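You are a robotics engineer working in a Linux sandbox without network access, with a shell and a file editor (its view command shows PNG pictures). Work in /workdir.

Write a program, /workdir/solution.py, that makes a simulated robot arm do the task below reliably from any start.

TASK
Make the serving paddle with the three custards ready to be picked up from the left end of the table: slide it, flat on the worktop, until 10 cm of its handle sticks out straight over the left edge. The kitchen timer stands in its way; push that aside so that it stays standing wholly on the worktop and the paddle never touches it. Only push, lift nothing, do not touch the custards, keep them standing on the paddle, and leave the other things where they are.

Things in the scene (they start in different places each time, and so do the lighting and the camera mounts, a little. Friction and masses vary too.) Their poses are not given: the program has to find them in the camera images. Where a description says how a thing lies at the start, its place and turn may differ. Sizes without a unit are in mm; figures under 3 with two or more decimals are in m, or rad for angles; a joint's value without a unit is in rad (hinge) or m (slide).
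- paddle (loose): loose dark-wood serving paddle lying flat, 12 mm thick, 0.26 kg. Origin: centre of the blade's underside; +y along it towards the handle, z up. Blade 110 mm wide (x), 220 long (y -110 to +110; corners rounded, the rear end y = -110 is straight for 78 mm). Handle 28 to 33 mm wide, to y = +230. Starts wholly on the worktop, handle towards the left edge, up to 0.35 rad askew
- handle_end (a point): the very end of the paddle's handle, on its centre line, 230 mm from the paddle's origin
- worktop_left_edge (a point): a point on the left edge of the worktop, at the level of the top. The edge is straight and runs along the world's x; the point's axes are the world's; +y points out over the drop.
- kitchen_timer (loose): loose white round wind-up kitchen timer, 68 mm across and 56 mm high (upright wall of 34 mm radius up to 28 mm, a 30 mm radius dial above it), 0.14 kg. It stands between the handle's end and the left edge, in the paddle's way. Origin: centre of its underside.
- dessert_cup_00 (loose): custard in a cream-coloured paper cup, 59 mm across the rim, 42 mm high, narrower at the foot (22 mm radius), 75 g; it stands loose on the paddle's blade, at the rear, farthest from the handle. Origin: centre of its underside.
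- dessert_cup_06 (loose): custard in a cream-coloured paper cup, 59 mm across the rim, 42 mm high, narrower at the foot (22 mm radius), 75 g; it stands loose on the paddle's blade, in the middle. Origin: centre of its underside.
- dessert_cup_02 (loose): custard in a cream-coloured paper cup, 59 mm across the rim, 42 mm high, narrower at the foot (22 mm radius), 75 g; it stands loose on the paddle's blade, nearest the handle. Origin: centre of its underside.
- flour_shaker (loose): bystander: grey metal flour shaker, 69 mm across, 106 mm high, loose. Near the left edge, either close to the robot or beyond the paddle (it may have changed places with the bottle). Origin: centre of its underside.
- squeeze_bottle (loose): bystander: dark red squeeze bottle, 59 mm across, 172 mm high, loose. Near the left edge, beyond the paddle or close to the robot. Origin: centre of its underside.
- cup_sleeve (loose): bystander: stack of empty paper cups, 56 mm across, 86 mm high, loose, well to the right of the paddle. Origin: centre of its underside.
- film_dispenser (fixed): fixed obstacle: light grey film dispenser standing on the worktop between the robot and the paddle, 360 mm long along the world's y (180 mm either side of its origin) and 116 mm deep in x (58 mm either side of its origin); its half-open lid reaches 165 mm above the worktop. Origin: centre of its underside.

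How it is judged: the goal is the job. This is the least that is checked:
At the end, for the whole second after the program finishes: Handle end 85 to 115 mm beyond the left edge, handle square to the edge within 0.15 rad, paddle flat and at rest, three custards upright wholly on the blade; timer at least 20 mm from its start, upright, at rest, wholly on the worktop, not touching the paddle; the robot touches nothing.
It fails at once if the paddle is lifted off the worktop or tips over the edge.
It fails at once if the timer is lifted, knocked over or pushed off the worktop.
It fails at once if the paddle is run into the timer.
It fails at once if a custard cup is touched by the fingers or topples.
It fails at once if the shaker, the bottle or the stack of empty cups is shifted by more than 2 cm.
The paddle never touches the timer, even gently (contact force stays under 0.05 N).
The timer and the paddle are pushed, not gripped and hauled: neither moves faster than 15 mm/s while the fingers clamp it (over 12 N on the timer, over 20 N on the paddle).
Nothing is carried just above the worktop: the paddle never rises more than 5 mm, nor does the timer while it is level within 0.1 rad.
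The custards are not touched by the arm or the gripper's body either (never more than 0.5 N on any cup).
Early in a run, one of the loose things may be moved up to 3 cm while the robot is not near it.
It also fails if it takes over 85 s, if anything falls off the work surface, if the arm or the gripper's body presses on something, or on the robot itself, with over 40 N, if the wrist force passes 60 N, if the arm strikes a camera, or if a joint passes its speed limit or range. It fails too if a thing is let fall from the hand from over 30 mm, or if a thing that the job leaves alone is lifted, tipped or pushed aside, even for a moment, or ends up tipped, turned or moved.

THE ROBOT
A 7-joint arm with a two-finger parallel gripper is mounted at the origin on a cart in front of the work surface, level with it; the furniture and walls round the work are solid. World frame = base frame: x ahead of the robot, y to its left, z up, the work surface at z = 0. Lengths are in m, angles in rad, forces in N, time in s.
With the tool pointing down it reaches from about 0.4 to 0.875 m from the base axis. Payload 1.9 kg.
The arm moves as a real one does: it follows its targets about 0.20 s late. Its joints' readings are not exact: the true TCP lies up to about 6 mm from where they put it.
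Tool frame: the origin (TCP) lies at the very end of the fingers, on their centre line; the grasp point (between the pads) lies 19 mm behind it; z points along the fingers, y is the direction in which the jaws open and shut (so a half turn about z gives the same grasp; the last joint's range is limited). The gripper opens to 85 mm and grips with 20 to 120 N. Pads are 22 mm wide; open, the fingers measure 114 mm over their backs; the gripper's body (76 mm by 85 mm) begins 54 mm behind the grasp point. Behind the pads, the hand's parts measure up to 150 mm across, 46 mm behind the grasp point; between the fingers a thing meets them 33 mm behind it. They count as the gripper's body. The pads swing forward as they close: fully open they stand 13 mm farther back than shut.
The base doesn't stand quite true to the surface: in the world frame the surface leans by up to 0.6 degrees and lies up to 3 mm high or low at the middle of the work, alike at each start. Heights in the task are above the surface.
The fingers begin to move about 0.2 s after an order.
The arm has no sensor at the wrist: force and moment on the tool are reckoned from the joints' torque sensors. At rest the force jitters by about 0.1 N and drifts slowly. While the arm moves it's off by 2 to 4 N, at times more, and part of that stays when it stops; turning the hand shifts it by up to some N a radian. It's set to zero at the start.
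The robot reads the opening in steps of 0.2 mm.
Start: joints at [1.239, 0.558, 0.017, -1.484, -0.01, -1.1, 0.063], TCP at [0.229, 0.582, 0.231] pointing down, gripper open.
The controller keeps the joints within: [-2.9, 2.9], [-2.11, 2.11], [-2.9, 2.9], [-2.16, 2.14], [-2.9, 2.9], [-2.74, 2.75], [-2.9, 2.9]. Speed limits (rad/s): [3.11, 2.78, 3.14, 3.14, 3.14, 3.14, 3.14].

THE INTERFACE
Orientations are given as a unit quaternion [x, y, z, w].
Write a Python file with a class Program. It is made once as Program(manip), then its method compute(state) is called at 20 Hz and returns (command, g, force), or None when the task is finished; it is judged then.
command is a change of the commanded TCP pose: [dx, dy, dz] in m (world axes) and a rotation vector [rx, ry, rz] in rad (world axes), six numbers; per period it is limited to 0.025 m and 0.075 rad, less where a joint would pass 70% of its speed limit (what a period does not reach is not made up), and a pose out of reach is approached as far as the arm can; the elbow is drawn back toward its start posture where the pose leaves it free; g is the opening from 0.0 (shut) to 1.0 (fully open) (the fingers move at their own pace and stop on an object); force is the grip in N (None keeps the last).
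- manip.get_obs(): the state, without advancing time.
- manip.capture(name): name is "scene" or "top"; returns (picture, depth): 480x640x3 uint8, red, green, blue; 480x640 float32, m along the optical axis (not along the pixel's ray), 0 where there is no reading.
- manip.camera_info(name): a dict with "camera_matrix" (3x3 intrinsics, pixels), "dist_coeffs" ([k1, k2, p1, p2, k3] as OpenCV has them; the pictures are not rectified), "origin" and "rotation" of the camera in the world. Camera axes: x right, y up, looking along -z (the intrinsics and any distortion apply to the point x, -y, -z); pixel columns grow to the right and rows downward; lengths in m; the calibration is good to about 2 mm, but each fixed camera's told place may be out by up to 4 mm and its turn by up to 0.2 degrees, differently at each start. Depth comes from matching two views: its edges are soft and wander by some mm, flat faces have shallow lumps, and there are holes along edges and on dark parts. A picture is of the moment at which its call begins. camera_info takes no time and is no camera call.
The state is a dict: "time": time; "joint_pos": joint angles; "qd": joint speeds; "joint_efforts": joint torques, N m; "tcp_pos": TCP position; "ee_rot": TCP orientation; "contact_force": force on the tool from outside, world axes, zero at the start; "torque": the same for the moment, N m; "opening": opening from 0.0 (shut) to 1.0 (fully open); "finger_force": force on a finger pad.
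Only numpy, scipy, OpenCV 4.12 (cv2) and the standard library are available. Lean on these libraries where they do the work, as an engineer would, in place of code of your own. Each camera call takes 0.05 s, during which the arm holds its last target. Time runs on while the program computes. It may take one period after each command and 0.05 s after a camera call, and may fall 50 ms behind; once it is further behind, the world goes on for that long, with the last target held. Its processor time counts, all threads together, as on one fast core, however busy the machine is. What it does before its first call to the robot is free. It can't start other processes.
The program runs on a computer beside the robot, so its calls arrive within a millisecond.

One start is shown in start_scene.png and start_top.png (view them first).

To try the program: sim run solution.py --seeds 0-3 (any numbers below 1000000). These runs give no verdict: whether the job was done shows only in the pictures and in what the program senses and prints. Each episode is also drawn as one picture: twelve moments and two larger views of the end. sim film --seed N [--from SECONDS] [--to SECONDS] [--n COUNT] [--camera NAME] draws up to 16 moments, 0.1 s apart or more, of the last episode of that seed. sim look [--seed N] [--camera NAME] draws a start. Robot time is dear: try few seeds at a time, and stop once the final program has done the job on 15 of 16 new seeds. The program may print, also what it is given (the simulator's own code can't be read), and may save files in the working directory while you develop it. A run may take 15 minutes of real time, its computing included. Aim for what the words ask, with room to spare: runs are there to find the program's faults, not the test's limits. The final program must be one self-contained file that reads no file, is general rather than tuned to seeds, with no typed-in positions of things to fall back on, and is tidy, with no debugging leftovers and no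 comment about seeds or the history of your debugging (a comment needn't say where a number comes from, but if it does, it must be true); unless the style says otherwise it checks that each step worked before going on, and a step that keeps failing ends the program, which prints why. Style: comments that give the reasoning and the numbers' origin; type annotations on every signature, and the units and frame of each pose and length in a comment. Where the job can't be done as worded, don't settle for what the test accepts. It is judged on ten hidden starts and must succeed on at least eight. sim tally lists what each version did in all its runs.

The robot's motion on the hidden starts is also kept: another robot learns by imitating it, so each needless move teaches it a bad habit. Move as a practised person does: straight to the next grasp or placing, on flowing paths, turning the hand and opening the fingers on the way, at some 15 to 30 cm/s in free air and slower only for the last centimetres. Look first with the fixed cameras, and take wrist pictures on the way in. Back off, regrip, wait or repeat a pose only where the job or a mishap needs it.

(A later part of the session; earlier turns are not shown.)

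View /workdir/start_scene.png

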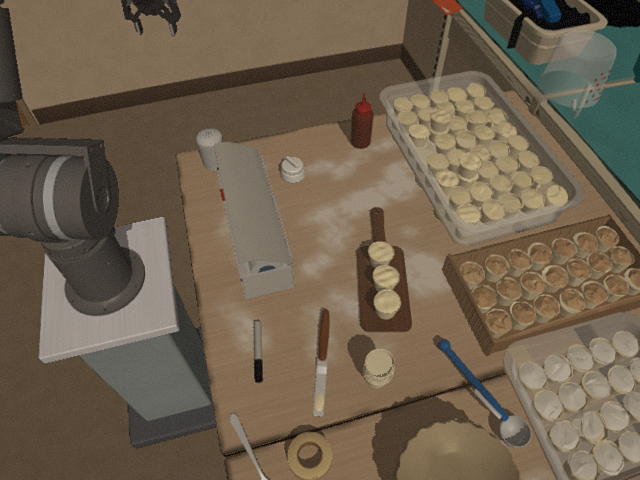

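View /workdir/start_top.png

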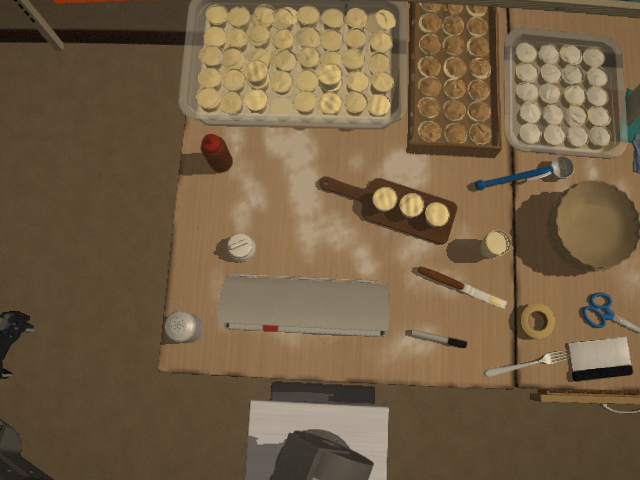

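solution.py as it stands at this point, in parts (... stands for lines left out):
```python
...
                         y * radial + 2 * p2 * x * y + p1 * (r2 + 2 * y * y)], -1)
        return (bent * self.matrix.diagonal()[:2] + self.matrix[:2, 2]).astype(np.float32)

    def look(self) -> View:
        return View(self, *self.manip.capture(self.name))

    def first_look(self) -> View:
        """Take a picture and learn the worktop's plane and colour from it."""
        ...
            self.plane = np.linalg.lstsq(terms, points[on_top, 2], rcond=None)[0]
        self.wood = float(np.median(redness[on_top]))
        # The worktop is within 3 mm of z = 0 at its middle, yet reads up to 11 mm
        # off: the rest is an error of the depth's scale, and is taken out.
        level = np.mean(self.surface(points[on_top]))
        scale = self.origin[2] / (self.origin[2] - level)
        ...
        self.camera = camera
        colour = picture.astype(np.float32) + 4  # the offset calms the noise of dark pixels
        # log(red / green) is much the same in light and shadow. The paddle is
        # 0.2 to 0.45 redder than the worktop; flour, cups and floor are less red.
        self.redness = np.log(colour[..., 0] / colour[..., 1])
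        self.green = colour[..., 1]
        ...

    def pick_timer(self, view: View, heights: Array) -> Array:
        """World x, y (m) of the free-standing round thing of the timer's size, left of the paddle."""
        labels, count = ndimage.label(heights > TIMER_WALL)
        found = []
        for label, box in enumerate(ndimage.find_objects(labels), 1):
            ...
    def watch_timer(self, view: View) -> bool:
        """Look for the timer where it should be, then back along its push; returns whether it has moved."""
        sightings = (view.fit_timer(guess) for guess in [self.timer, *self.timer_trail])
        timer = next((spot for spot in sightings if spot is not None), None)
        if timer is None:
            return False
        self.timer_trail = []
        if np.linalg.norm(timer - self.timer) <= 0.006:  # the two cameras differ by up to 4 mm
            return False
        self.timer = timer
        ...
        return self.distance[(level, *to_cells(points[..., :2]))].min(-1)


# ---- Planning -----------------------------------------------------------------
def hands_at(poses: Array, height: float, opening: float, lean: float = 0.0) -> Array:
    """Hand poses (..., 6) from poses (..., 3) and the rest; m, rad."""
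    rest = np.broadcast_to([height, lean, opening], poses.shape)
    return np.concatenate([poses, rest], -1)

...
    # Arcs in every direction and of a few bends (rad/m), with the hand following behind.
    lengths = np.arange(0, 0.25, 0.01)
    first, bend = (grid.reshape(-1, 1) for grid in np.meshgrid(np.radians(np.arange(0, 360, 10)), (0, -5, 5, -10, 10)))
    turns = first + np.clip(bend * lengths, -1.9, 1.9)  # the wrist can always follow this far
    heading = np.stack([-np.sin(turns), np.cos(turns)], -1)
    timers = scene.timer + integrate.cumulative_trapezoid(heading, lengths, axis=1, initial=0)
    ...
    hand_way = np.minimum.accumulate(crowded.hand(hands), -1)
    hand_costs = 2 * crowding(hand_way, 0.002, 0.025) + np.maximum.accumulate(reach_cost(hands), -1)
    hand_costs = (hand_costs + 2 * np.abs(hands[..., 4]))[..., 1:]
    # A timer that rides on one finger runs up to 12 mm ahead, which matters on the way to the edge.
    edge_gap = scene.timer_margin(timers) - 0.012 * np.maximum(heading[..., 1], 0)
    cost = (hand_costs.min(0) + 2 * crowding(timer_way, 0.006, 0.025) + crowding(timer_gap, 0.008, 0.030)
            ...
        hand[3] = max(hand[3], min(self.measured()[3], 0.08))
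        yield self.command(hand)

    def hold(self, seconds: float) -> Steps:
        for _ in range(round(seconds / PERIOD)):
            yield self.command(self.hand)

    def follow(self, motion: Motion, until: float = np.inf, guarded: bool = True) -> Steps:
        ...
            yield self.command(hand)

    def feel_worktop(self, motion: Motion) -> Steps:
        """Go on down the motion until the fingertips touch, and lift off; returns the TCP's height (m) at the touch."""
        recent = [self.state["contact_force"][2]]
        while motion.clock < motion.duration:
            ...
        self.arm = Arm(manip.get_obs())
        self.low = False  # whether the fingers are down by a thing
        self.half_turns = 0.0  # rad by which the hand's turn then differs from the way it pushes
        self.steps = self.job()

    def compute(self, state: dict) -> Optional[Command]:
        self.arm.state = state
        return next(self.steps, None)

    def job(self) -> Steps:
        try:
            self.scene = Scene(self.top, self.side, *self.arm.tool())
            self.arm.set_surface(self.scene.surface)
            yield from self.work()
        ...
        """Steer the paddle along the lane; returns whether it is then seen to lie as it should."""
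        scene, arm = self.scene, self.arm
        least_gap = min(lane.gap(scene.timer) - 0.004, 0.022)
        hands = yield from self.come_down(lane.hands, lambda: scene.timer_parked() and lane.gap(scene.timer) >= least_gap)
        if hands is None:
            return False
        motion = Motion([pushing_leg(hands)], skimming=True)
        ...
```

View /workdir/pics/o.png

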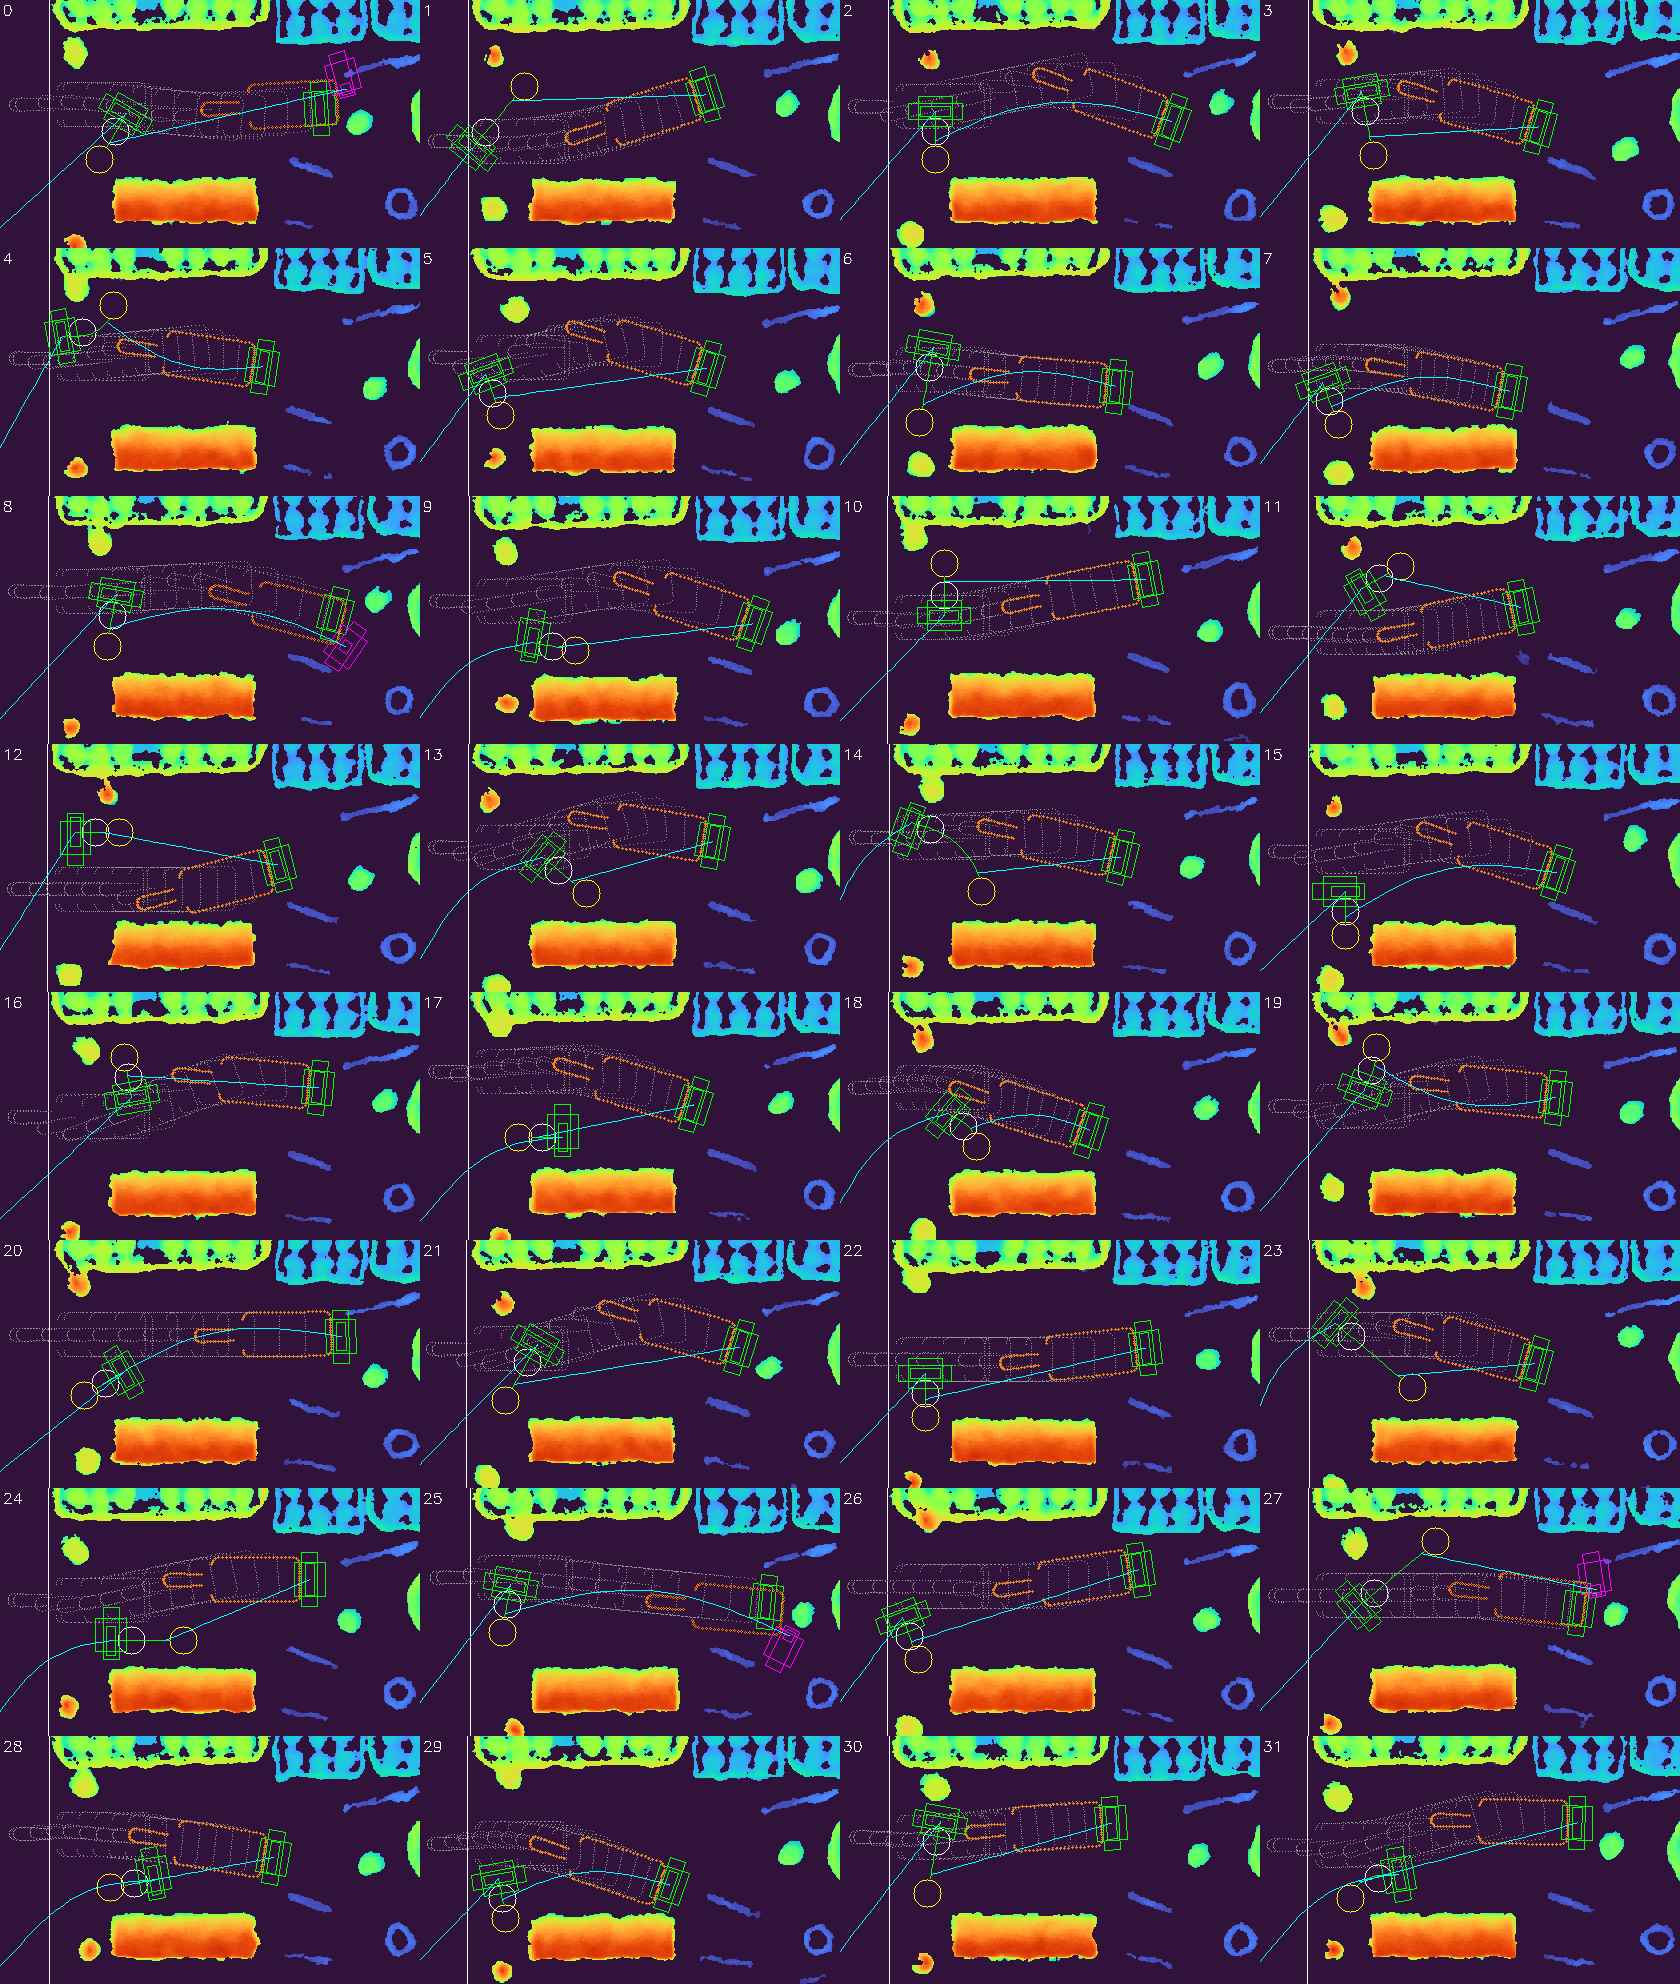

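```bash
cd /workdir; python3 - <<'E'
import re
s=open('solution.py').read()
def rep(a,b):
    global s
    assert s.count(a)==1,(a,s.count(a))
    s=s.replace(a,b)
s=re.sub(r"\n *(self|scene)\.dbg\d? = .*","",s)
rep('''        timer = next((spot for spot in sightings if spot is not None), None)
''','''        # A custard has much the timer's size, so nothing on the paddle counts.
        timer = next((spot for spot in sightings
                      if spot is not None and paddle_distance(into_frame(self.paddle, spot)) > 0.015), None)
''')
rep("# 0.2 to 0.45 redder than the worktop;","# some 0.2 to 0.35 redder than the worktop;")
rep("# off: the rest is an error of the depth's scale, and is taken out.","# off; that is put down to the depth's scale, and taken out.")
rep("the two cameras differ by up to 4 mm","the two cameras' sightings differ by some 3 mm")
rep("    # A timer that rides on one finger runs up to 12 mm ahead, which matters on the way to the edge.","    # A timer that rides on one finger runs 8 mm ahead: allow 12 mm more on the way to the edge.")
rep('''    turns = first + np.clip(bend * lengths, -1.9, 1.9)  # the wrist can always follow this far''','''    turns = first + np.clip(bend * lengths, -1.9, 1.9)  # rad; the wrist's range holds any such sweep''')
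rep('''        """Go on down the motion until the fingertips touch, and lift off; returns the TCP's height (m) at the touch."""''','''        """Go on down until the fingertips touch, and lift off; returns the TCP's height (m) at the touch."""''')
rep('''        hands = yield from self.come_down(lane.hands, lambda: scene.timer_parked() and lane.gap(scene.timer) >= least_gap)
''','''
        def lane_clear() -> bool:
            return scene.timer_parked() and lane.gap(scene.timer) >= least_gap

        hands = yield from self.come_down(lane.hands, lane_clear)
''')
rep("        labels, count = ndimage.label(heights > TIMER_WALL)","        labels, _ = ndimage.label(heights > TIMER_WALL)")
rep("        self.steps = self.job()\n","        self.scene: Scene  # surveyed in the first period\n        self.steps = self.job()\n")
rep("    def look(self) -> View:\n",'    def look(self) -> View:\n        """Take a picture."""\n')
rep("    def hold(self, seconds: float) -> Steps:\n",'    def hold(self, seconds: float) -> Steps:\n        """Keep the target, so that the lagging arm can catch up."""\n')
rep("    def job(self) -> Steps:\n",'    def job(self) -> Steps:\n        """Survey, then work; if it cannot be done, say why and let go."""\n')
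rep("# ---- Planning -----------------------------------------------------------------\n","# ---- Planning -----------------------------------------------------------------\n# Each plan is the cheapest of many candidates. The costs' weights are a matter of\n# judgement: room round things counts most, then gentle steering and short pushes.\n")
open('solution.py','w').write(s)
E
grep -n dbg solution.py; awk 'length>120{print FILENAME": "FNR": "length}' solution.py; sed -n 270,560p solution.py
```

```bash
cd /workdir; sed -n 560,900p solution.py
```

```text
solution.py: 819: 123
            template = np.select([distance < -0.020, distance < 0, distance < 0.015], [0, 1, -1])
            scores = cv2.matchTemplate(red, template.astype(np.float32), cv2.TM_CCORR)
            _, score, _, (column, row) = cv2.minMaxLoc(scores)
            if score > best_score:
                best_score = score
                best = np.append(window[row + len(patch) // 2, column + patch.shape[1] // 2], turn)
        return best

    def fit_paddle(self, guess: Array) -> Optional[Array]:
        """World pose of the paddle from its outline, given to 1 cm; None if too little shows."""
        pose = guess.copy()
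        for reach in (0.014, 0.007, 0.005):  # m searched either side of the outline
            points = place(pose, OUTLINE)
            normals = place(pose * [0, 0, 1], OUTLINE_NORMALS)
            # A side that faces the camera shows down to the worktop, the others end at the top.
            facing = np.sum(normals * (self.camera.origin[:2] - points), 1) > 0
            level = np.where(facing, 0, PADDLE_THICKNESS)[:, None]
            offsets = np.arange(-reach - 0.003, reach + 0.0031, 0.0005)
            probes = points[:, None] + offsets[:, None] * normals[:, None]
            # Deep shadow is noisy, so each profile is the mean of three, side by side.
            beside = 0.003 * normals[:, None, ::-1] * [-1, 1]
            profile = np.mean([self.sample(self.redness, probes + side * beside, level) for side in (-1, 0, 1)], 0)
            profile -= self.camera.wood
            # The outline is where the paddle's red ends, going outwards.
            fall = -ndimage.gaussian_filter1d(np.clip(profile, 0, None), 3, axis=1, order=1)
            index = fall[:, 6:-6].argmax(1) + 6
            rows = np.arange(len(index))
            inside, outside = profile[rows, index - 6], profile[rows, index + 6]
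            hidden = self.sample(self.height, probes, level)[rows, index + 6] > 0.030
            good = (inside > 0.12) & (outside < 0.5 * inside) & ~hidden
            lever = OUTLINE[:, 0] * OUTLINE_NORMALS[:, 1] - OUTLINE[:, 1] * OUTLINE_NORMALS[:, 0]
            terms = np.column_stack([normals, lever])[good]
            # A pixel astride the outline takes the brighter worktop's colour, so
            # the red ends about 1.7 mm inside it (the fits' median residual).
            misses = offsets[index][good] + 0.0017
            if good.sum() < 25 or np.sum(np.abs(OUTLINE_NORMALS[good, 1]) > 0.7) < 5:
                return None
            weights = np.ones(len(misses))
            for _ in range(4):  # reweighted least squares; Cauchy weights, 2 mm wide
                change = np.linalg.lstsq(terms * weights[:, None], misses * weights, rcond=None)[0]
                errors = misses - terms @ change
                weights = 1 / np.sqrt(1 + (errors / 0.002) ** 2)
            pose += change
        return pose if np.mean(np.abs(errors) < 0.003) > 0.7 else None

    def find_paddle(self, guess: Array) -> Optional[Array]:
        """World pose of the paddle, within 4 cm and 0.3 rad of the guess; None if too little shows."""
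        pose = self.fit_paddle(guess)
        if pose is not None and np.abs(place(pose, OUTLINE) - place(guess, OUTLINE)).max() < 0.004:
            return pose
        return self.fit_paddle(self.search_paddle(guess[:2], np.full(2, 0.04), guess[2] + np.arange(-0.32, 0.33, 0.04)))

    def fit_timer(self, guess: Array) -> Optional[Array]:
        """World x, y (m) of the timer, within 4 cm of the guess; None if it does not show."""
        step, cells, half = 0.0015, 60, 27  # m per cell; half sizes of the window and of the templates
        grid = np.moveaxis(np.mgrid[-cells:cells + 1, -cells:cells + 1], 0, -1) * step
        radius = np.linalg.norm(grid, axis=-1)
        core = np.s_[cells - half:cells + half + 1, cells - half:cells + half + 1]
        outward = grid[core] / np.maximum(radius[core], step)[..., None]
        to_camera = self.camera.origin[:2] - guess
        near_side = outward @ to_camera > 0.3 * np.linalg.norm(to_camera)

        def rim_contrast(size: float, height: float, shown: Array | bool) -> Array:
            """Mean contrast across a level circle, for every place of its centre."""
            ring = np.exp(-0.5 * ((radius[core] - size) / step) ** 2) * shown
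            shade = np.log(self.sample(self.green, grid + guess, height))
            redness = self.sample(self.redness, grid + guess, height)
            tensor = np.zeros(shade.shape + (3,), np.float32)
            for image in (shade, 3 * redness):  # redness varies less, but ignores shadows
                gx, gy = np.gradient(image)
                tensor += np.dstack([gx * gx, gy * gy, 2 * gx * gy])
            # Only the edges' direction counts, so that no strong shadow outweighs a faint rim.
            tensor /= tensor[..., :1] + tensor[..., 1:2] + 0.04 ** 2
            nx, ny = outward[..., 0], outward[..., 1]
            template = np.dstack([nx * nx - 0.5, ny * ny - 0.5, nx * ny]) * ring[..., None] / ring.sum()
            return cv2.matchTemplate(tensor, template.astype(np.float32), cv2.TM_CCORR)

        def share(mask: Array) -> Array:
            """Share of the dial's middle that lies in the mask, for every place of its centre."""
            disc = (radius[core] < 0.7 * DIAL_RADIUS).astype(np.float32)
            return cv2.matchTemplate(mask.astype(np.float32), disc / disc.sum(), cv2.TM_CCORR)

        # The depth is blurred by some mm, so it only rules out places where nothing stands
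        # and confirms the height; the rims of the dial and the foot fix the centre.
        height = self.sample(self.height, grid + guess, DIAL_TOP)
        score = rim_contrast(DIAL_RADIUS, DIAL_TOP, True) + 0.5 * rim_contrast(TIMER_RADIUS, 0, near_side)
        _, best, _, (column, row) = cv2.minMaxLoc(score * (share(height < TIMER_WALL) < 0.3))
        standing = share((height > TIMER_WALL) & (height < TIMER_HEIGHT + 0.010))[row, column]
        return guess + grid[row + half, column + half] if best > 0.2 and standing > 0.3 else None

    def left_edge(self, paddle: Array) -> float:
        """World y (m) of the worktop's left edge, where the paddle (world pose) will cross it."""
        xs = paddle[0] + np.arange(-0.15, 0.15, 0.002)
        ys = np.arange(paddle[1], AREA_HIGH[1], 0.0005)
        grid = np.stack(np.meshgrid(xs, ys, indexing="ij"), -1)
        height = self.sample(self.height, grid, 0)
        # The depth has a hole along the edge, between the worktop and the floor.
        floor = np.mean(height < -0.2, 0) > 0.5
        if not floor.any():
            raise Failure("the worktop's left edge does not show")
        beyond = int(floor.argmax())
        within = np.flatnonzero(np.mean(height[:, :beyond] > -0.01, 0) > 0.5)[-1]
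        # Stretches of the rim are stained dark; the clean ones end in a sharp step.
        profile = np.percentile(self.sample(self.green, grid, 0), 85, axis=0)
        slope = ndimage.gaussian_filter1d(profile, 2, order=1)
        return float(ys[within + slope[within:beyond].argmin()])


# ---- What is known of the worktop ---------------------------------------------
class Scene:
    """The paddle, the timer, the edge and a height map of everything else."""

    def __init__(self, top: Camera, side: Camera, tcp: Array, axis: Array) -> None:
        """Survey from both cameras, the hand being at tcp (world, m) along the unit axis."""
        self.top, self.side = top, side
        views = [top.first_look(), side.first_look()]
        # The search covers the arm's reach, and the 0.35 rad the paddle may lie askew.
        guess = views[0].search_paddle(np.array([0.62, 0]), np.array([0.24, 0.42]), np.arange(-0.48, 0.5, 0.04))
        poses = [view.find_paddle(guess) for view in views]
        if poses[0] is None:
            raise Failure("the paddle does not show in the top picture")
        # Each camera is some mm out, independently: move both to their mean.
        self.paddle = np.mean([pose for pose in poses if pose is not None], 0)  # world pose
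        for view, pose in zip(views, poses):
            if pose is not None:
                shift = self.paddle[:2] - pose[:2]
                view.camera.origin[:2] += shift
                view.points[..., :2] += shift
        self.edge = views[0].left_edge(self.paddle)  # world y, m
        heights = views[0].height_map(tcp, axis)
        self.timer = self.pick_timer(views[0], heights)  # world x, y, m
        self.heights = self.others(heights)  # m, per grid cell
        self.timer_origins = self.timer[None]  # world x, y (m) wherever it stood before being pushed
        self.timer_pushed = False
        self.timer_trail: list[Array] = []  # world x, y (m) along its last push, until it is seen again

    def pick_timer(self, view: View, heights: Array) -> Array:
        """World x, y (m) of the free-standing round thing of the timer's size, left of the paddle."""
        labels, _ = ndimage.label(heights > TIMER_WALL)
        found = []
        for label, box in enumerate(ndimage.find_objects(labels), 1):
            rows, columns = np.nonzero(labels[box] == label)
            centre = cell_centres(rows + box[0].start, columns + box[1].start).mean(0)
            radius = CELL * np.sqrt(len(rows) / np.pi)
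            top = heights[box][rows, columns].max()
            if (0.020 < radius < 0.042 and DIAL_TOP < top < TIMER_HEIGHT + 0.012
                    and centre[1] > self.paddle[1] and paddle_distance(into_frame(self.paddle, centre)) > 0.015):
                found.append(centre)
        for centre in sorted(found, key=lambda centre: abs(centre[0] - self.paddle[0])):
            timer = view.fit_timer(centre)
            if timer is not None:
                return timer
        raise Failure("the timer does not show in the top picture")

    def others(self, heights: Array) -> Array:
        """The height map (m) without the paddle, the timer and the depth's lumps."""
        rows, columns = np.nonzero(heights)
        points, values = cell_centres(rows, columns), heights[rows, columns]
        own = (paddle_distance(into_frame(self.paddle, points)) < 0.014) & (values < CUP_TOP + 0.012)
        own |= (np.linalg.norm(points - self.timer, axis=1) < TIMER_RADIUS + 0.016) & (values < TIMER_HEIGHT + 0.012)
        heights[rows[own], columns[own]] = 0
        # Lumps stay under 12 mm; low tools lying about rise above that somewhere.
        labels, count = ndimage.label(heights > 0)
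        real = np.bincount(labels[heights > 0.012], minlength=count + 1) >= 12
        return heights * real[labels]

    def watch_timer(self, view: View) -> bool:
        """Look for the timer where it should be, then back along its push; returns whether it has moved."""
        sightings = (view.fit_timer(guess) for guess in [self.timer, *self.timer_trail])
        # A custard has much the timer's size, so nothing on the paddle counts.
        timer = next((spot for spot in sightings
                      if spot is not None and paddle_distance(into_frame(self.paddle, spot)) > 0.015), None)
        if timer is None:
            return False
        self.timer_trail = []
        if np.linalg.norm(timer - self.timer) <= 0.006:  # the two cameras' sightings differ by some 3 mm
            return False
        self.timer = timer
        if not self.timer_pushed:
            self.timer_origins = np.vstack([self.timer_origins, timer])
        return True

    def timer_shift(self, places: Array) -> Array:
        """Distance (m) of world places (..., 2) from wherever the timer began."""
        return np.linalg.norm(places[..., None, :] - self.timer_origins, axis=-1).min(-1)

    def timer_margin(self, places: Array) -> Array:
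        """Worktop (m) left between the edge and a timer at world places (..., 2)."""
        return self.edge - places[..., 1] - TIMER_RADIUS

    def timer_parked(self) -> bool:
        """Whether the timer has been moved far enough, and stands surely inside the edge."""
        return bool(self.timer_shift(self.timer) >= TIMER_SHIFT and self.timer_margin(self.timer) >= 0.007)

    def refresh(self, camera: Camera, tcp: Array, axis: Array) -> tuple[bool, set[str]]:
        """Look again (hand as in __init__); returns whether the paddle shows, and what has moved."""
        view = camera.look()
        paddle, moved = view.find_paddle(self.paddle), set()
        if paddle is not None and np.abs(place(paddle, OUTLINE) - place(self.paddle, OUTLINE)).max() > 0.005:
            self.paddle = paddle
            moved.add("paddle")
        if self.watch_timer(view):
            moved.add("timer")
        # A bystander has moved if something tall stands well outside all that is mapped.
        heights = self.others(view.height_map(tcp, axis))
        known = cv2.dilate((self.heights > 0).astype(np.uint8), np.ones((9, 9), np.uint8))
        rows, columns = np.nonzero((heights > CUP_TOP + 0.012) & (known == 0))
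        novel = cell_centres(rows, columns)
        novel = novel[np.abs(novel[:, 0] - self.paddle[0]) < 0.2]  # only near the lane does it matter
        if len(novel) > 100:
            # Forget the cells that the camera now sees through.
            rows, columns = np.nonzero(self.heights)
            level = 0.7 * self.heights[rows, columns]
            u, v = np.round(camera.pixels(cell_centres(rows, columns), level)).astype(int).T
            gone = view.height[np.clip(v, 0, 479), np.clip(u, 0, 639)] < 0.3 * level
            self.heights[rows[gone], columns[gone]] = 0
            self.heights = np.maximum(self.heights, heights)
            moved.add("bystander")
        return paddle is not None, moved

    def surface(self, points: Array) -> Array:
        """World z (m) of the worktop under world points (..., 2)."""
        return (self.top.surface(points) + self.side.surface(points)) / 2

    def room(self, paddle: Optional[Array] = None, timer: Optional[Array] = None) -> Room:
        """The free room, with the paddle (world pose) and the timer (world x, y) in it if given."""
        heights = self.heights.copy()
        for centre, is_paddle in ((paddle, True), (timer, False)):
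            if centre is None:
                continue
            reach = HANDLE_END if is_paddle else TIMER_RADIUS
            rows, columns = to_cells(centre[:2] + np.array([[-reach], [reach]]))
            box = np.s_[rows[0]:rows[1] + 1, columns[0]:columns[1] + 1]
            points = cell_centres(*np.mgrid[box])
            if is_paddle:
                local = into_frame(centre, points)
                # In the pictures the cups' rims keep 14 mm or more inside the blade's outline.
                cups = box_distance(local, BLADE_HALF_WIDTH - 0.012, BLADE_HALF_LENGTH - 0.012, CUP_RADIUS)
                shape = np.select([cups < 0, paddle_distance(local) < 0], [CUP_TOP, PADDLE_THICKNESS])
            else:
                shape = TIMER_HEIGHT * (np.linalg.norm(points - centre, axis=-1) < TIMER_RADIUS)
            heights[box] = np.maximum(heights[box], shape)
        return Room(heights)


def hand_points(hands: Array) -> Array:
    """Points (..., n, 3) round the hand at hand poses (..., 6): world x, y and height; m."""
    # Level slices: height above the TCP, half width, its growth with the opening, half depth.
    slices = np.array([[0.000, 0.0145, 0.5, 0.012],  # fingers: 114 mm over their backs when open
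                       [0.048, 0.0325, 0.5, 0.020],  # their links: 150 mm across when open
                       [0.086, 0.0620, 0.1, 0.020],  # the links' roots, which hardly fold in
                       [0.073, 0.0425, 0.0, 0.038],  # body: 85 by 76 mm
                       [0.150, 0.0500, 0.0, 0.050]])  # wrist
    corners = np.array([[-1, -1], [-1, 1], [1, -1], [1, 1], [0, -1], [0, 1], [-1, 0], [1, 0]])
    up, width, growth, depth = np.repeat(slices, len(corners), 0).T
    side, front = np.tile(corners, (len(slices), 1)).T
    x, y, turn, height, lean, opening = np.moveaxis(hands[..., None], -2, 0)
    across = side * (width + growth * opening)
    across, up = across * np.cos(lean) + up * np.sin(lean), up * np.cos(lean) - across * np.sin(lean)
    along = front * depth
    return np.stack([x + across * np.cos(turn) - along * np.sin(turn),
                     y + across * np.sin(turn) + along * np.cos(turn), height + up], -1)


class Room:
    """Sideways distance to the nearest thing, for each cell at a ladder of heights."""

    LEVELS = np.array([0, 0.03, 0.048, 0.072, 0.09, 0.12, 0.15, 0.18, 0.23])  # m above the worktop

    def __init__(self, heights: Array) -> None:
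        # Depth rounds off tops and misses thin tips, so things count as somewhat taller than seen.
        limits = np.maximum(0.8 * self.LEVELS - 0.012, 0)
        self.distance = CELL * np.stack([
            cv2.distanceTransform((heights <= limit).astype(np.uint8), cv2.DIST_L2, 5) for limit in limits])

    def on_worktop(self, points: Array) -> Array:
        """Clearance (m) of world points (..., 2) on the worktop."""
        return self.distance[0][to_cells(points)]

    def hand(self, hands: Array) -> Array:
        """Clearance (m) of the hand at hand poses (..., 6)."""
        points = hand_points(hands)
        level = np.searchsorted(self.LEVELS[1:], points[..., 2])
        return self.distance[(level, *to_cells(points[..., :2]))].min(-1)


# ---- Planning -----------------------------------------------------------------
# Each plan is the cheapest of many candidates. The costs' weights are a matter of
# judgement: room round things counts most, then gentle steering and short pushes.
def hands_at(poses: Array, height: float, opening: float, lean: float = 0.0) -> Array:
    """Hand poses (..., 6) from poses (..., 3) and the rest; m, rad."""
```

```text
    """Hand poses (..., 6) from poses (..., 3) and the rest; m, rad."""
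    rest = np.broadcast_to([height, lean, opening], poses.shape)
    return np.concatenate([poses, rest], -1)


def crowding(clearance: Array, least: float, ample: float) -> Array:
    """Cost of a clearance (m): 0 when ample, 1 at the least allowed, endless below it."""
    short = np.maximum(ample - clearance, 0) / (ample - least)
    return np.where(short > 1, np.inf, short ** 2)


def reach_cost(hands: Array) -> Array:
    """Cost of hand poses (..., 6) near the ends of the arm's reach of 0.4 to 0.875 m."""
    wrist_shift = 0.3 * np.sin(hands[..., 4])  # m; the wrist is about 0.3 m above the TCP
    radius = np.hypot(hands[..., 0] + wrist_shift * np.cos(hands[..., 2]),
                      hands[..., 1] + wrist_shift * np.sin(hands[..., 2]))
    return crowding(np.minimum(radius - 0.4, 0.875 - radius), 0.010, 0.040)


def behind_paddle(paddles: Array, offset: float, gap: float = 0.0) -> Array:
    """Hand poses (..., 6) gap behind paddles at world poses (..., 3), offset to their +x; m."""
    spots = place(paddles, np.array([[offset, -PADDLE_NEST - gap]]))[..., 0, :]
    # Off centre the jaws close a little, so that the outer pad stays on the straight end.
    return hands_at(np.concatenate([spots, paddles[..., 2:]], -1), PADDLE_PUSH_HEIGHT, PADDLE_OPENING - abs(offset))


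def rear_room(paddles: Array, room: Room) -> Array:
    """The hand's clearance (m) on coming down behind paddles (world poses), at the best offset."""
    return np.max([room.hand(behind_paddle(paddles, offset, STAND_OFF)) for offset in OFFSETS], 0)


@dataclass
class Stroke:
    """A short push."""
    hands: Array  # hand poses (n, 6), the first STAND_OFF short of the thing
    result: Array  # world pose (paddle) or x, y (timer) at which the thing is left; m


@dataclass
class Lane:
    """The long push of the paddle."""
    poses: Array  # the paddle's world poses (n, 3)
    offset: float  # m; the hand's place across the rear end

    @property
    def hands(self) -> Array:
        """Hand poses (n + 1, 6), the first STAND_OFF short of the paddle."""
        return np.vstack([behind_paddle(self.poses[0], self.offset, STAND_OFF), behind_paddle(self.poses, self.offset)])

    def gap(self, timer: Array) -> float:
        """Least gap (m) between the paddle on this lane and a timer at world x, y."""
        return passing_gap(self.poses[None], timer[None]).item()

    @property
    def nest(self) -> Array:
        """The paddle's origin in the frame of the hand pose that pushes it; m."""
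        return np.array([-self.offset, PADDLE_NEST])


def plan_nudge(scene: Scene, room: Room) -> Optional[Stroke]:
    """A short push near a rear corner, if something leaves no room for the whole hand behind the paddle."""
    if rear_room(scene.paddle, room) >= 0.008:
        return None
    best_cost, best = np.inf, None
    lengths = np.arange(0.02, 0.10, 0.01)
    # Shut fingers push along a line through the centre of friction, so the paddle does not turn.
    for angle in np.outer((-1, 1), (0.21, 0.28, 0.36)).ravel():  # 0.36 rad passes through the corner
        line = ahead(scene.paddle, FRICTION_CENTRE) + [0, 0, angle]
        results = scene.paddle + ahead(line, lengths) - line
        after = (crowding(rear_room(results, room), 0.012, 0.030) + 3 * lengths
                 + crowding(room.on_worktop(place(results, OUTLINE)).min(-1), 0.004, 0.025))
        index = int(after.argmin())
        contact = ahead(line, -(BLADE_HALF_LENGTH + FRICTION_CENTRE) / np.cos(angle) - PAD_HALF_WIDTH)
        poses = ahead(contact, np.linspace(-STAND_OFF, lengths[index], 10))
        for lean in (0, 0.15, 0.3, 0.45):  # leaning outwards takes the gripper's body out of the way
            hands = hands_at(poses, PADDLE_PUSH_HEIGHT, 0, np.sign(angle) * lean)
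            cost = (after[index] + 2 * crowding(room.hand(hands).min(), 0.002, 0.025)
                    + reach_cost(hands).max() + lean - abs(angle))  # nearer the corner is farther from the cups
            if cost < best_cost:
                best_cost, best = cost, Stroke(hands, results[index])
    if best is None:
        raise Failure("there is no room for the fingers behind the paddle")
    return best


def steered_ways(paddle: Array, edge: float, axle: float) -> tuple[Array, Array]:
    """Ways (k, n, 3) from the world pose paddle to the goal at edge (y), and their rates of turn.

    The point axle (m) ahead of the paddle's origin always moves the way the paddle points.
    It steers at a fixed rate (rad/m) to a cruising turn, and back to square before the end.
    """
    start = ahead(paddle, axle)
    length = edge + OVERHANG - HANDLE_END + axle - start[1]
    run = np.linspace(0, length, 30)
    rate, cruise = (grid.reshape(-1, 1) for grid in np.meshgrid(TURN_RATES, np.linspace(-0.35, 0.35, 15)))
    steered = rate * np.maximum(run - 0.005, 0)
    # With little way left, a turn of up to 0.08 rad is put up with: 0.15 is allowed.
    limit = rate * np.maximum(length - 0.010 - run, 0)
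    limit += np.clip(abs(paddle[2]) - limit[:, :1], 0, 0.08)
    turn = np.clip(paddle[2] + np.clip(cruise - paddle[2], -steered, steered), -limit, limit)
    x = start[0] - integrate.cumulative_trapezoid(np.tan(turn), run, initial=0)
    ways = ahead(np.stack([x, np.broadcast_to(start[1] + run, x.shape), turn], -1), -axle)
    possible = (np.abs(turn[:, 0] - paddle[2]) < 1e-6) & (length > 0)
    return ways[possible], rate[possible, 0]


def plan_lanes(paddle: Array, edge: float, room: Room) -> tuple[list[Lane], Array]:
    """Free lanes from the world pose paddle to the goal at edge (y, m), timer apart, and their costs."""
    lanes, costs = [], []
    for axle in AXLES:
        ways, rates = steered_ways(paddle, edge, axle)
        # The first centimetres' clearance is not the lane's doing, and is asked less of.
        excused = 0.015 * np.clip(1 - (ways[..., 1] - paddle[1]) / 0.06, 0, 1)
        cost = (2 * crowding((room.on_worktop(place(ways, OUTLINE[::3])).min(-1) + excused).min(-1), 0.005, 0.035)
                + 0.3 * (rates / 3) ** 3 + 0.4 * np.abs(np.diff(ways[..., 2])).sum(-1)
                + 3 * np.abs(ways[:, -1, 2]) + 5 * (AXLES[0] - axle))
        for offset in OFFSETS:
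            hands = behind_paddle(ways[:, ::2], offset)
            start = room.hand(behind_paddle(paddle, offset, STAND_OFF))
            clearance = (room.hand(hands) + excused[:, ::2]).min(-1)
            total = (cost + 2 * crowding(clearance, 0.002, 0.025) + 2 * crowding(start, 0.002, 0.020)
                     + reach_cost(hands).max(-1) + 50 * abs(offset))
            lanes += [Lane(way, offset) for way in ways[np.isfinite(total)]]
            costs += list(total[np.isfinite(total)])
            if np.all(np.minimum(clearance, start)[np.isfinite(cost)] >= 0.012):
                break  # the hand is nowhere short of room, so it need not go off centre
    if not lanes:
        raise Failure("there is no free lane for the paddle")
    return lanes, np.array(costs)


def passing_gap(ways: Array, timers: Array) -> Array:
    """Least gap (k, m) in m between the paddle on ways (k, n, 3) and timers at world points (m, 2)."""
    return paddle_distance(into_frame(ways[:, :, None], timers)).min(1) - TIMER_RADIUS


def choose_lane(scene: Scene, paddle: Array, room: Room) -> Optional[Lane]:
    """The best lane from the world pose paddle past the timer; None if the timer blocks them all."""
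    lanes, costs = plan_lanes(paddle, scene.edge, room)
    gaps = passing_gap(np.array([lane.poses for lane in lanes]), scene.timer[None])[:, 0]
    costs += 2 * crowding(gaps, 0.012, 0.045)
    return lanes[costs.argmin()] if np.isfinite(costs.min()) else None


def plan_timer(scene: Scene, present: Array) -> Stroke:
    """The push that best clears a lane and leaves the timer safe, well away from where it began.

    Of pushes that are as good, it takes the one that turns the hand least from its present pose.
    """
    room, crowded = scene.room(), scene.room(paddle=scene.paddle)
    nudge = plan_nudge(scene, room)
    lanes, lane_costs = plan_lanes(scene.paddle if nudge is None else nudge.result, scene.edge, room)
    # Of the lanes that end in the same centimetre, the cheapest is enough.
    order = lane_costs.argsort()
    ways = np.array([lanes[index].poses for index in order])
    cheapest = np.unique(np.round(ways[:, -1, 0], 2), return_index=True)[1]
    ways, lane_costs = ways[cheapest], lane_costs[order][cheapest]

    # Arcs in every direction and of a few bends (rad/m), with the hand following behind.
    lengths = np.arange(0, 0.25, 0.01)
    first, bend = (grid.reshape(-1, 1) for grid in np.meshgrid(np.radians(np.arange(0, 360, 10)), (0, -5, 5, -10, 10)))
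    turns = first + np.clip(bend * lengths, -1.9, 1.9)  # rad; the wrist's range holds any such sweep
    heading = np.stack([-np.sin(turns), np.cos(turns)], -1)
    timers = scene.timer + integrate.cumulative_trapezoid(heading, lengths, axis=1, initial=0)
    poses = ahead(np.dstack([timers, turns]), -TIMER_NEST)
    poses = np.hstack([ahead(poses[:, :1], -STAND_OFF), poses])
    # Leaning by 0.2 rad takes the hand's widest part 2 cm aside and keeps both pads on the wall.
    hands = np.stack([hands_at(poses, TIMER_PUSH_HEIGHT, TIMER_OPENING, lean) for lean in (0, -0.2, 0.2)])
    # Clearances on the way to each stopping place; the timer's at its start is not the push's doing.
    timer_gap = np.minimum(crowded.on_worktop(timers) - TIMER_RADIUS, scene.timer_margin(timers))
    excused = np.maximum(0.020 - timer_gap[:, :1], 0) * np.clip(1 - lengths / 0.05, 0, 1)
    timer_way = np.minimum.accumulate(timer_gap + excused, 1)
    hand_way = np.minimum.accumulate(crowded.hand(hands), -1)
    hand_costs = 2 * crowding(hand_way, 0.002, 0.025) + np.maximum.accumulate(reach_cost(hands), -1)
    hand_costs = (hand_costs + 2 * np.abs(hands[..., 4]))[..., 1:]
    # A timer that rides on one finger runs 8 mm ahead: allow 12 mm more on the way to the edge.
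    edge_gap = scene.timer_margin(timers) - 0.012 * np.maximum(heading[..., 1], 0)
    cost = (hand_costs.min(0) + 2 * crowding(timer_way, 0.006, 0.025) + crowding(timer_gap, 0.008, 0.030)
            + 2 * crowding(edge_gap, 0.014, 0.040)
            + crowding(scene.timer_shift(timers), TIMER_SHIFT + 0.010, 0.055)
            + 3 * lengths + 0.03 * np.abs(bend))
    turning = np.abs((first - present[2] + np.pi / 2) % np.pi - np.pi / 2)
    cost += 0.3 * np.maximum(turning - 3 * np.linalg.norm(scene.timer - present[:2]), 0)  # 3 rad/m is free on the way
    cost[:, :2] = np.inf  # a push shorter than 2 cm is lost in the errors
    usable = np.isfinite(cost)
    if usable.any():
        # Many arcs end at much the same place, so each 4 mm square is judged only once.
        spots, which = np.unique(np.round(timers[usable] / 0.004), axis=0, return_inverse=True)
        passing = 2 * crowding(passing_gap(ways[:, ::2], 0.004 * spots), 0.018, 0.045)
        cost[usable] += (passing + lane_costs[:, None]).min(0)[which]
    arc, stop = np.unravel_index(cost.argmin(), cost.shape)
    if not np.isfinite(cost[arc, stop]):
        raise Failure("there is no free way to push the timer clear of the paddle's lane")
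    return Stroke(hands[hand_costs[:, arc, stop].argmin(), arc, :stop + 2], timers[arc, stop])


def nearest_equal(hands: Array, present: Array) -> Array:
    """The hand poses (n, 6), or the same turned by half turns, whichever suits the wrist and present."""
    best_cost, best = np.inf, hands
    for half_turns in range(-2, 3):
        option = hands * [1, 1, 1, 1, (-1) ** abs(half_turns), 1] + [0, 0, half_turns * np.pi, 0, 0, 0]
        # The last joint is about 0 with the jaws across the arm, and stops at 2.9 rad.
        wrist = np.abs(option[:, 2] - np.arctan2(option[:, 1], option[:, 0]) + np.pi / 2).max()
        cost = abs(option[0, 2] - present[2]) + 100 * max(wrist - 2.6, 0)
        if cost < best_cost:
            best_cost, best = cost, option
    return best


def plan_transit(start: Array, goal: Array, room: Room) -> Array:
    """The shortest clear arch (n, 6) between two hand poses, which ends straight down."""
    t = np.linspace(0, 1, 31)
    weights = np.column_stack([(1 - t) ** 3, 3 * t * (1 - t) ** 2, 3 * t ** 2 * (1 - t), t ** 3])
    up = np.eye(6)[3]
    span = goal[:2] - start[:2]
    sideways = np.append([-span[1], span[0]], np.zeros(4))
    aloft = start[3] > TALLEST
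    paths = []
    for rise, drop, arch, swerve in itertools.product(
            (0,) if aloft else (0, 0.03, 0.06, 0.11, 0.19), (0.02, 0.05, 0.08, 0.13, 0.19),
            (0.01, 0.05, 0.10), (0, -0.12, 0.12)):
        first, last = start + rise * up, goal + drop * up
        leaving = first + (last - first) / 3 * (1 - up) if aloft else first + arch * up
        curve = weights @ np.array([first, leaving, last + arch * up, last])
        curve += swerve * np.sin(np.pi * weights[:, 2:].sum(1, keepdims=True)) * sideways
        paths.append(np.vstack([start, curve, goal]))
    paths = np.array(paths)
    lengths = np.linalg.norm(np.diff(paths[..., [0, 1, 3]], axis=1), axis=-1).sum(1)
    # Full clearance is asked for everywhere but right by the two ends.
    ends = room.hand(np.array([start, goal])) - 0.003
    for batch in np.array_split(lengths.argsort(), 5):
        away = [np.linalg.norm(paths[batch, :, :2] - end[:2], axis=-1) for end in (start, goal)]
        needed = np.minimum(np.minimum(ends[0] + 0.4 * away[0], ends[1] + 0.4 * away[1]), 0.030)
        clear = np.all(room.hand(paths[batch]) >= needed, 1)
        if clear.any():
            return paths[batch[clear.argmax()]]
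    raise Failure("there is no free way for the hand")


# ---- Moving -------------------------------------------------------------------
class Motion:
    """Legs of hand poses, joined with rounded corners and timed from rest to rest."""

    SPACING = 0.001  # m between samples

    def __init__(self, legs: list[Leg], skimming: bool = False) -> None:
        self.skimming = skimming  # whether the fingertips run just above the worktop
        poses = np.vstack([poses for poses, _ in legs])
        limits = np.concatenate([np.broadcast_to(limit, len(poses)) for poses, limit in legs])
        # Turning counts as travel, so that a turn on the spot takes time too.
        steps = np.linalg.norm(np.diff(poses, axis=0) * [1, 1, 0.03, 1, 0.03, 0], axis=1) + 1e-9
        marks = np.append(0, np.cumsum(steps))
        self.run = np.linspace(0, marks[-1], max(int(marks[-1] / self.SPACING), 8) + 1)  # m
        step = self.run[1]
        dense = np.column_stack([np.interp(self.run, marks, column) for column in poses.T])
        padded = np.pad(dense, ((8, 8), (0, 0)), "reflect", reflect_type="odd")  # keeps the ends in place
        self.poses = ndimage.gaussian_filter1d(padded, 2, axis=0)[8:-8]
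        speed = np.interp(self.run, marks, limits)
        slope = np.gradient(self.poses, step, axis=0)
        bend = np.linalg.norm(np.gradient(ndimage.gaussian_filter1d(slope[:, [0, 1, 3]], 4, axis=0), step, axis=0), axis=1)
        speed = np.minimum(speed, np.sqrt(2 * ACCELERATION / (bend + 1e-6)))
        speed = np.minimum(speed, TURN_SPEED / (np.hypot(slope[:, 2], slope[:, 4]) + 1e-6))
        speed[[0, -1]] = 0
        # The square of the speed may change by at most 2 a per metre, either way.
        ramp = 2 * ACCELERATION * self.run
        square = ramp + np.minimum.accumulate(speed ** 2 - ramp)
        square = np.minimum.accumulate((square + ramp)[::-1])[::-1] - ramp
        speed = np.sqrt(np.maximum(square, 0))
        self.times = np.append(0, np.cumsum(2 * step / (speed[1:] + speed[:-1])))  # s
        self.duration, self.clock = self.times[-1], 0.0  # s
        self.leg_ends = marks[np.cumsum([len(poses) for poses, _ in legs]) - 1]  # m along the way

    def time_before(self, leg: int, distance: float) -> float:
        """The clock's reading (s) when the hand is distance (m) short of that leg's end."""
        return float(np.interp(self.leg_ends[leg] - distance, self.run, self.times))

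    def pose(self) -> Array:
        """The hand pose that is due."""
        return np.array([np.interp(self.clock, self.times, column) for column in self.poses.T])

    def lengthen(self, distance: float) -> None:
        """Move the end by distance (m) along world y, spreading that over the way still to go."""
        here = np.interp(self.clock, self.times, self.run)
        self.poses[:, 1] += distance * np.clip((self.run - here) / (self.run[-1] - here + 1e-9), 0, 1)


def tool_rotation(hand: Array) -> Rotation:
    """The tool's orientation in the world at a hand pose."""
    level = Rotation.from_matrix([[0, 1, 0], [1, 0, 0], [0, 0, -1]])  # pointing down, jaws along x
    return Rotation.from_euler("ZY", [hand[2], hand[4]]) * level


class Arm:
    """Turns hand poses into commands, keeping track of the pose commanded so far."""

    def __init__(self, state: dict) -> None:
        self.state = state
        self.position = np.array(state["tcp_pos"], float)  # commanded TCP; world, m
        self.rotation = Rotation.from_quat(state["ee_rot"])  # commanded
        jaws = self.rotation.as_matrix()[:, 1]
        self.hand = np.array([*self.position[:2], np.arctan2(jaws[1], jaws[0]), self.position[2], 0,
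                              FULL_OPENING * min(state["opening"], 1)])  # commanded hand pose
        self.surface: Callable[[Array], Array] = lambda points: np.zeros(())  # world z under x, y; m
        self.commanded_at = state["time"]  # s
        self.free_force, self.relief = 0.0, 0.0  # upward force (N) read just above the worktop; m, see ease

    def set_surface(self, surface: Callable[[Array], Array]) -> None:
        """Reckon heights from the worktop, whose world z (m) surface gives for world x, y."""
        self.surface = surface
        self.hand[3] = self.position[2] - surface(self.position[:2])

    def tool(self) -> tuple[Array, Array]:
        """The measured TCP (world, m) and the unit vector along the fingers."""
        return np.asarray(self.state["tcp_pos"]), Rotation.from_quat(self.state["ee_rot"]).as_matrix()[:, 2]

    def measured(self) -> Array:
        """The commanded hand pose, with the TCP's place and the turn as they are measured."""
        tcp = self.state["tcp_pos"]
        behind = (Rotation.from_quat(self.state["ee_rot"]) * self.rotation.inv()).as_rotvec()[2]
        return np.array([tcp[0], tcp[1], self.hand[2] + behind, tcp[2] - self.surface(tcp[:2]), *self.hand[4:]])

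    def command(self, hand: Array) -> Command:
        """One period's command towards a hand pose, within the controller's 25 mm and 0.075 rad."""
        shift = np.array([hand[0], hand[1], hand[3] + self.surface(hand[:2])]) - self.position
        turn = (tool_rotation(hand) * self.rotation.inv()).as_rotvec()
        shift *= min(1, 0.024 / (np.linalg.norm(shift) + 1e-12))
        turn *= min(1, 0.072 / (np.linalg.norm(turn) + 1e-12))
        self.position = self.position + shift
        self.rotation = Rotation.from_rotvec(turn) * self.rotation
        self.hand, self.commanded_at = hand.copy(), self.state["time"]
        return np.append(shift, turn), float(np.clip(hand[5] / FULL_OPENING, 0, 1)), 20.0

    def pull_up(self) -> Steps:
        """Break off a descent where the lagging hand has got to, or at 8 cm, which clears the timer."""
        hand = self.hand.copy()
        hand[3] = max(hand[3], min(self.measured()[3], 0.08))
        yield self.command(hand)

    def hold(self, seconds: float) -> Steps:
        """Keep the target, so that the lagging arm can catch up."""
        for _ in range(round(seconds / PERIOD)):
```

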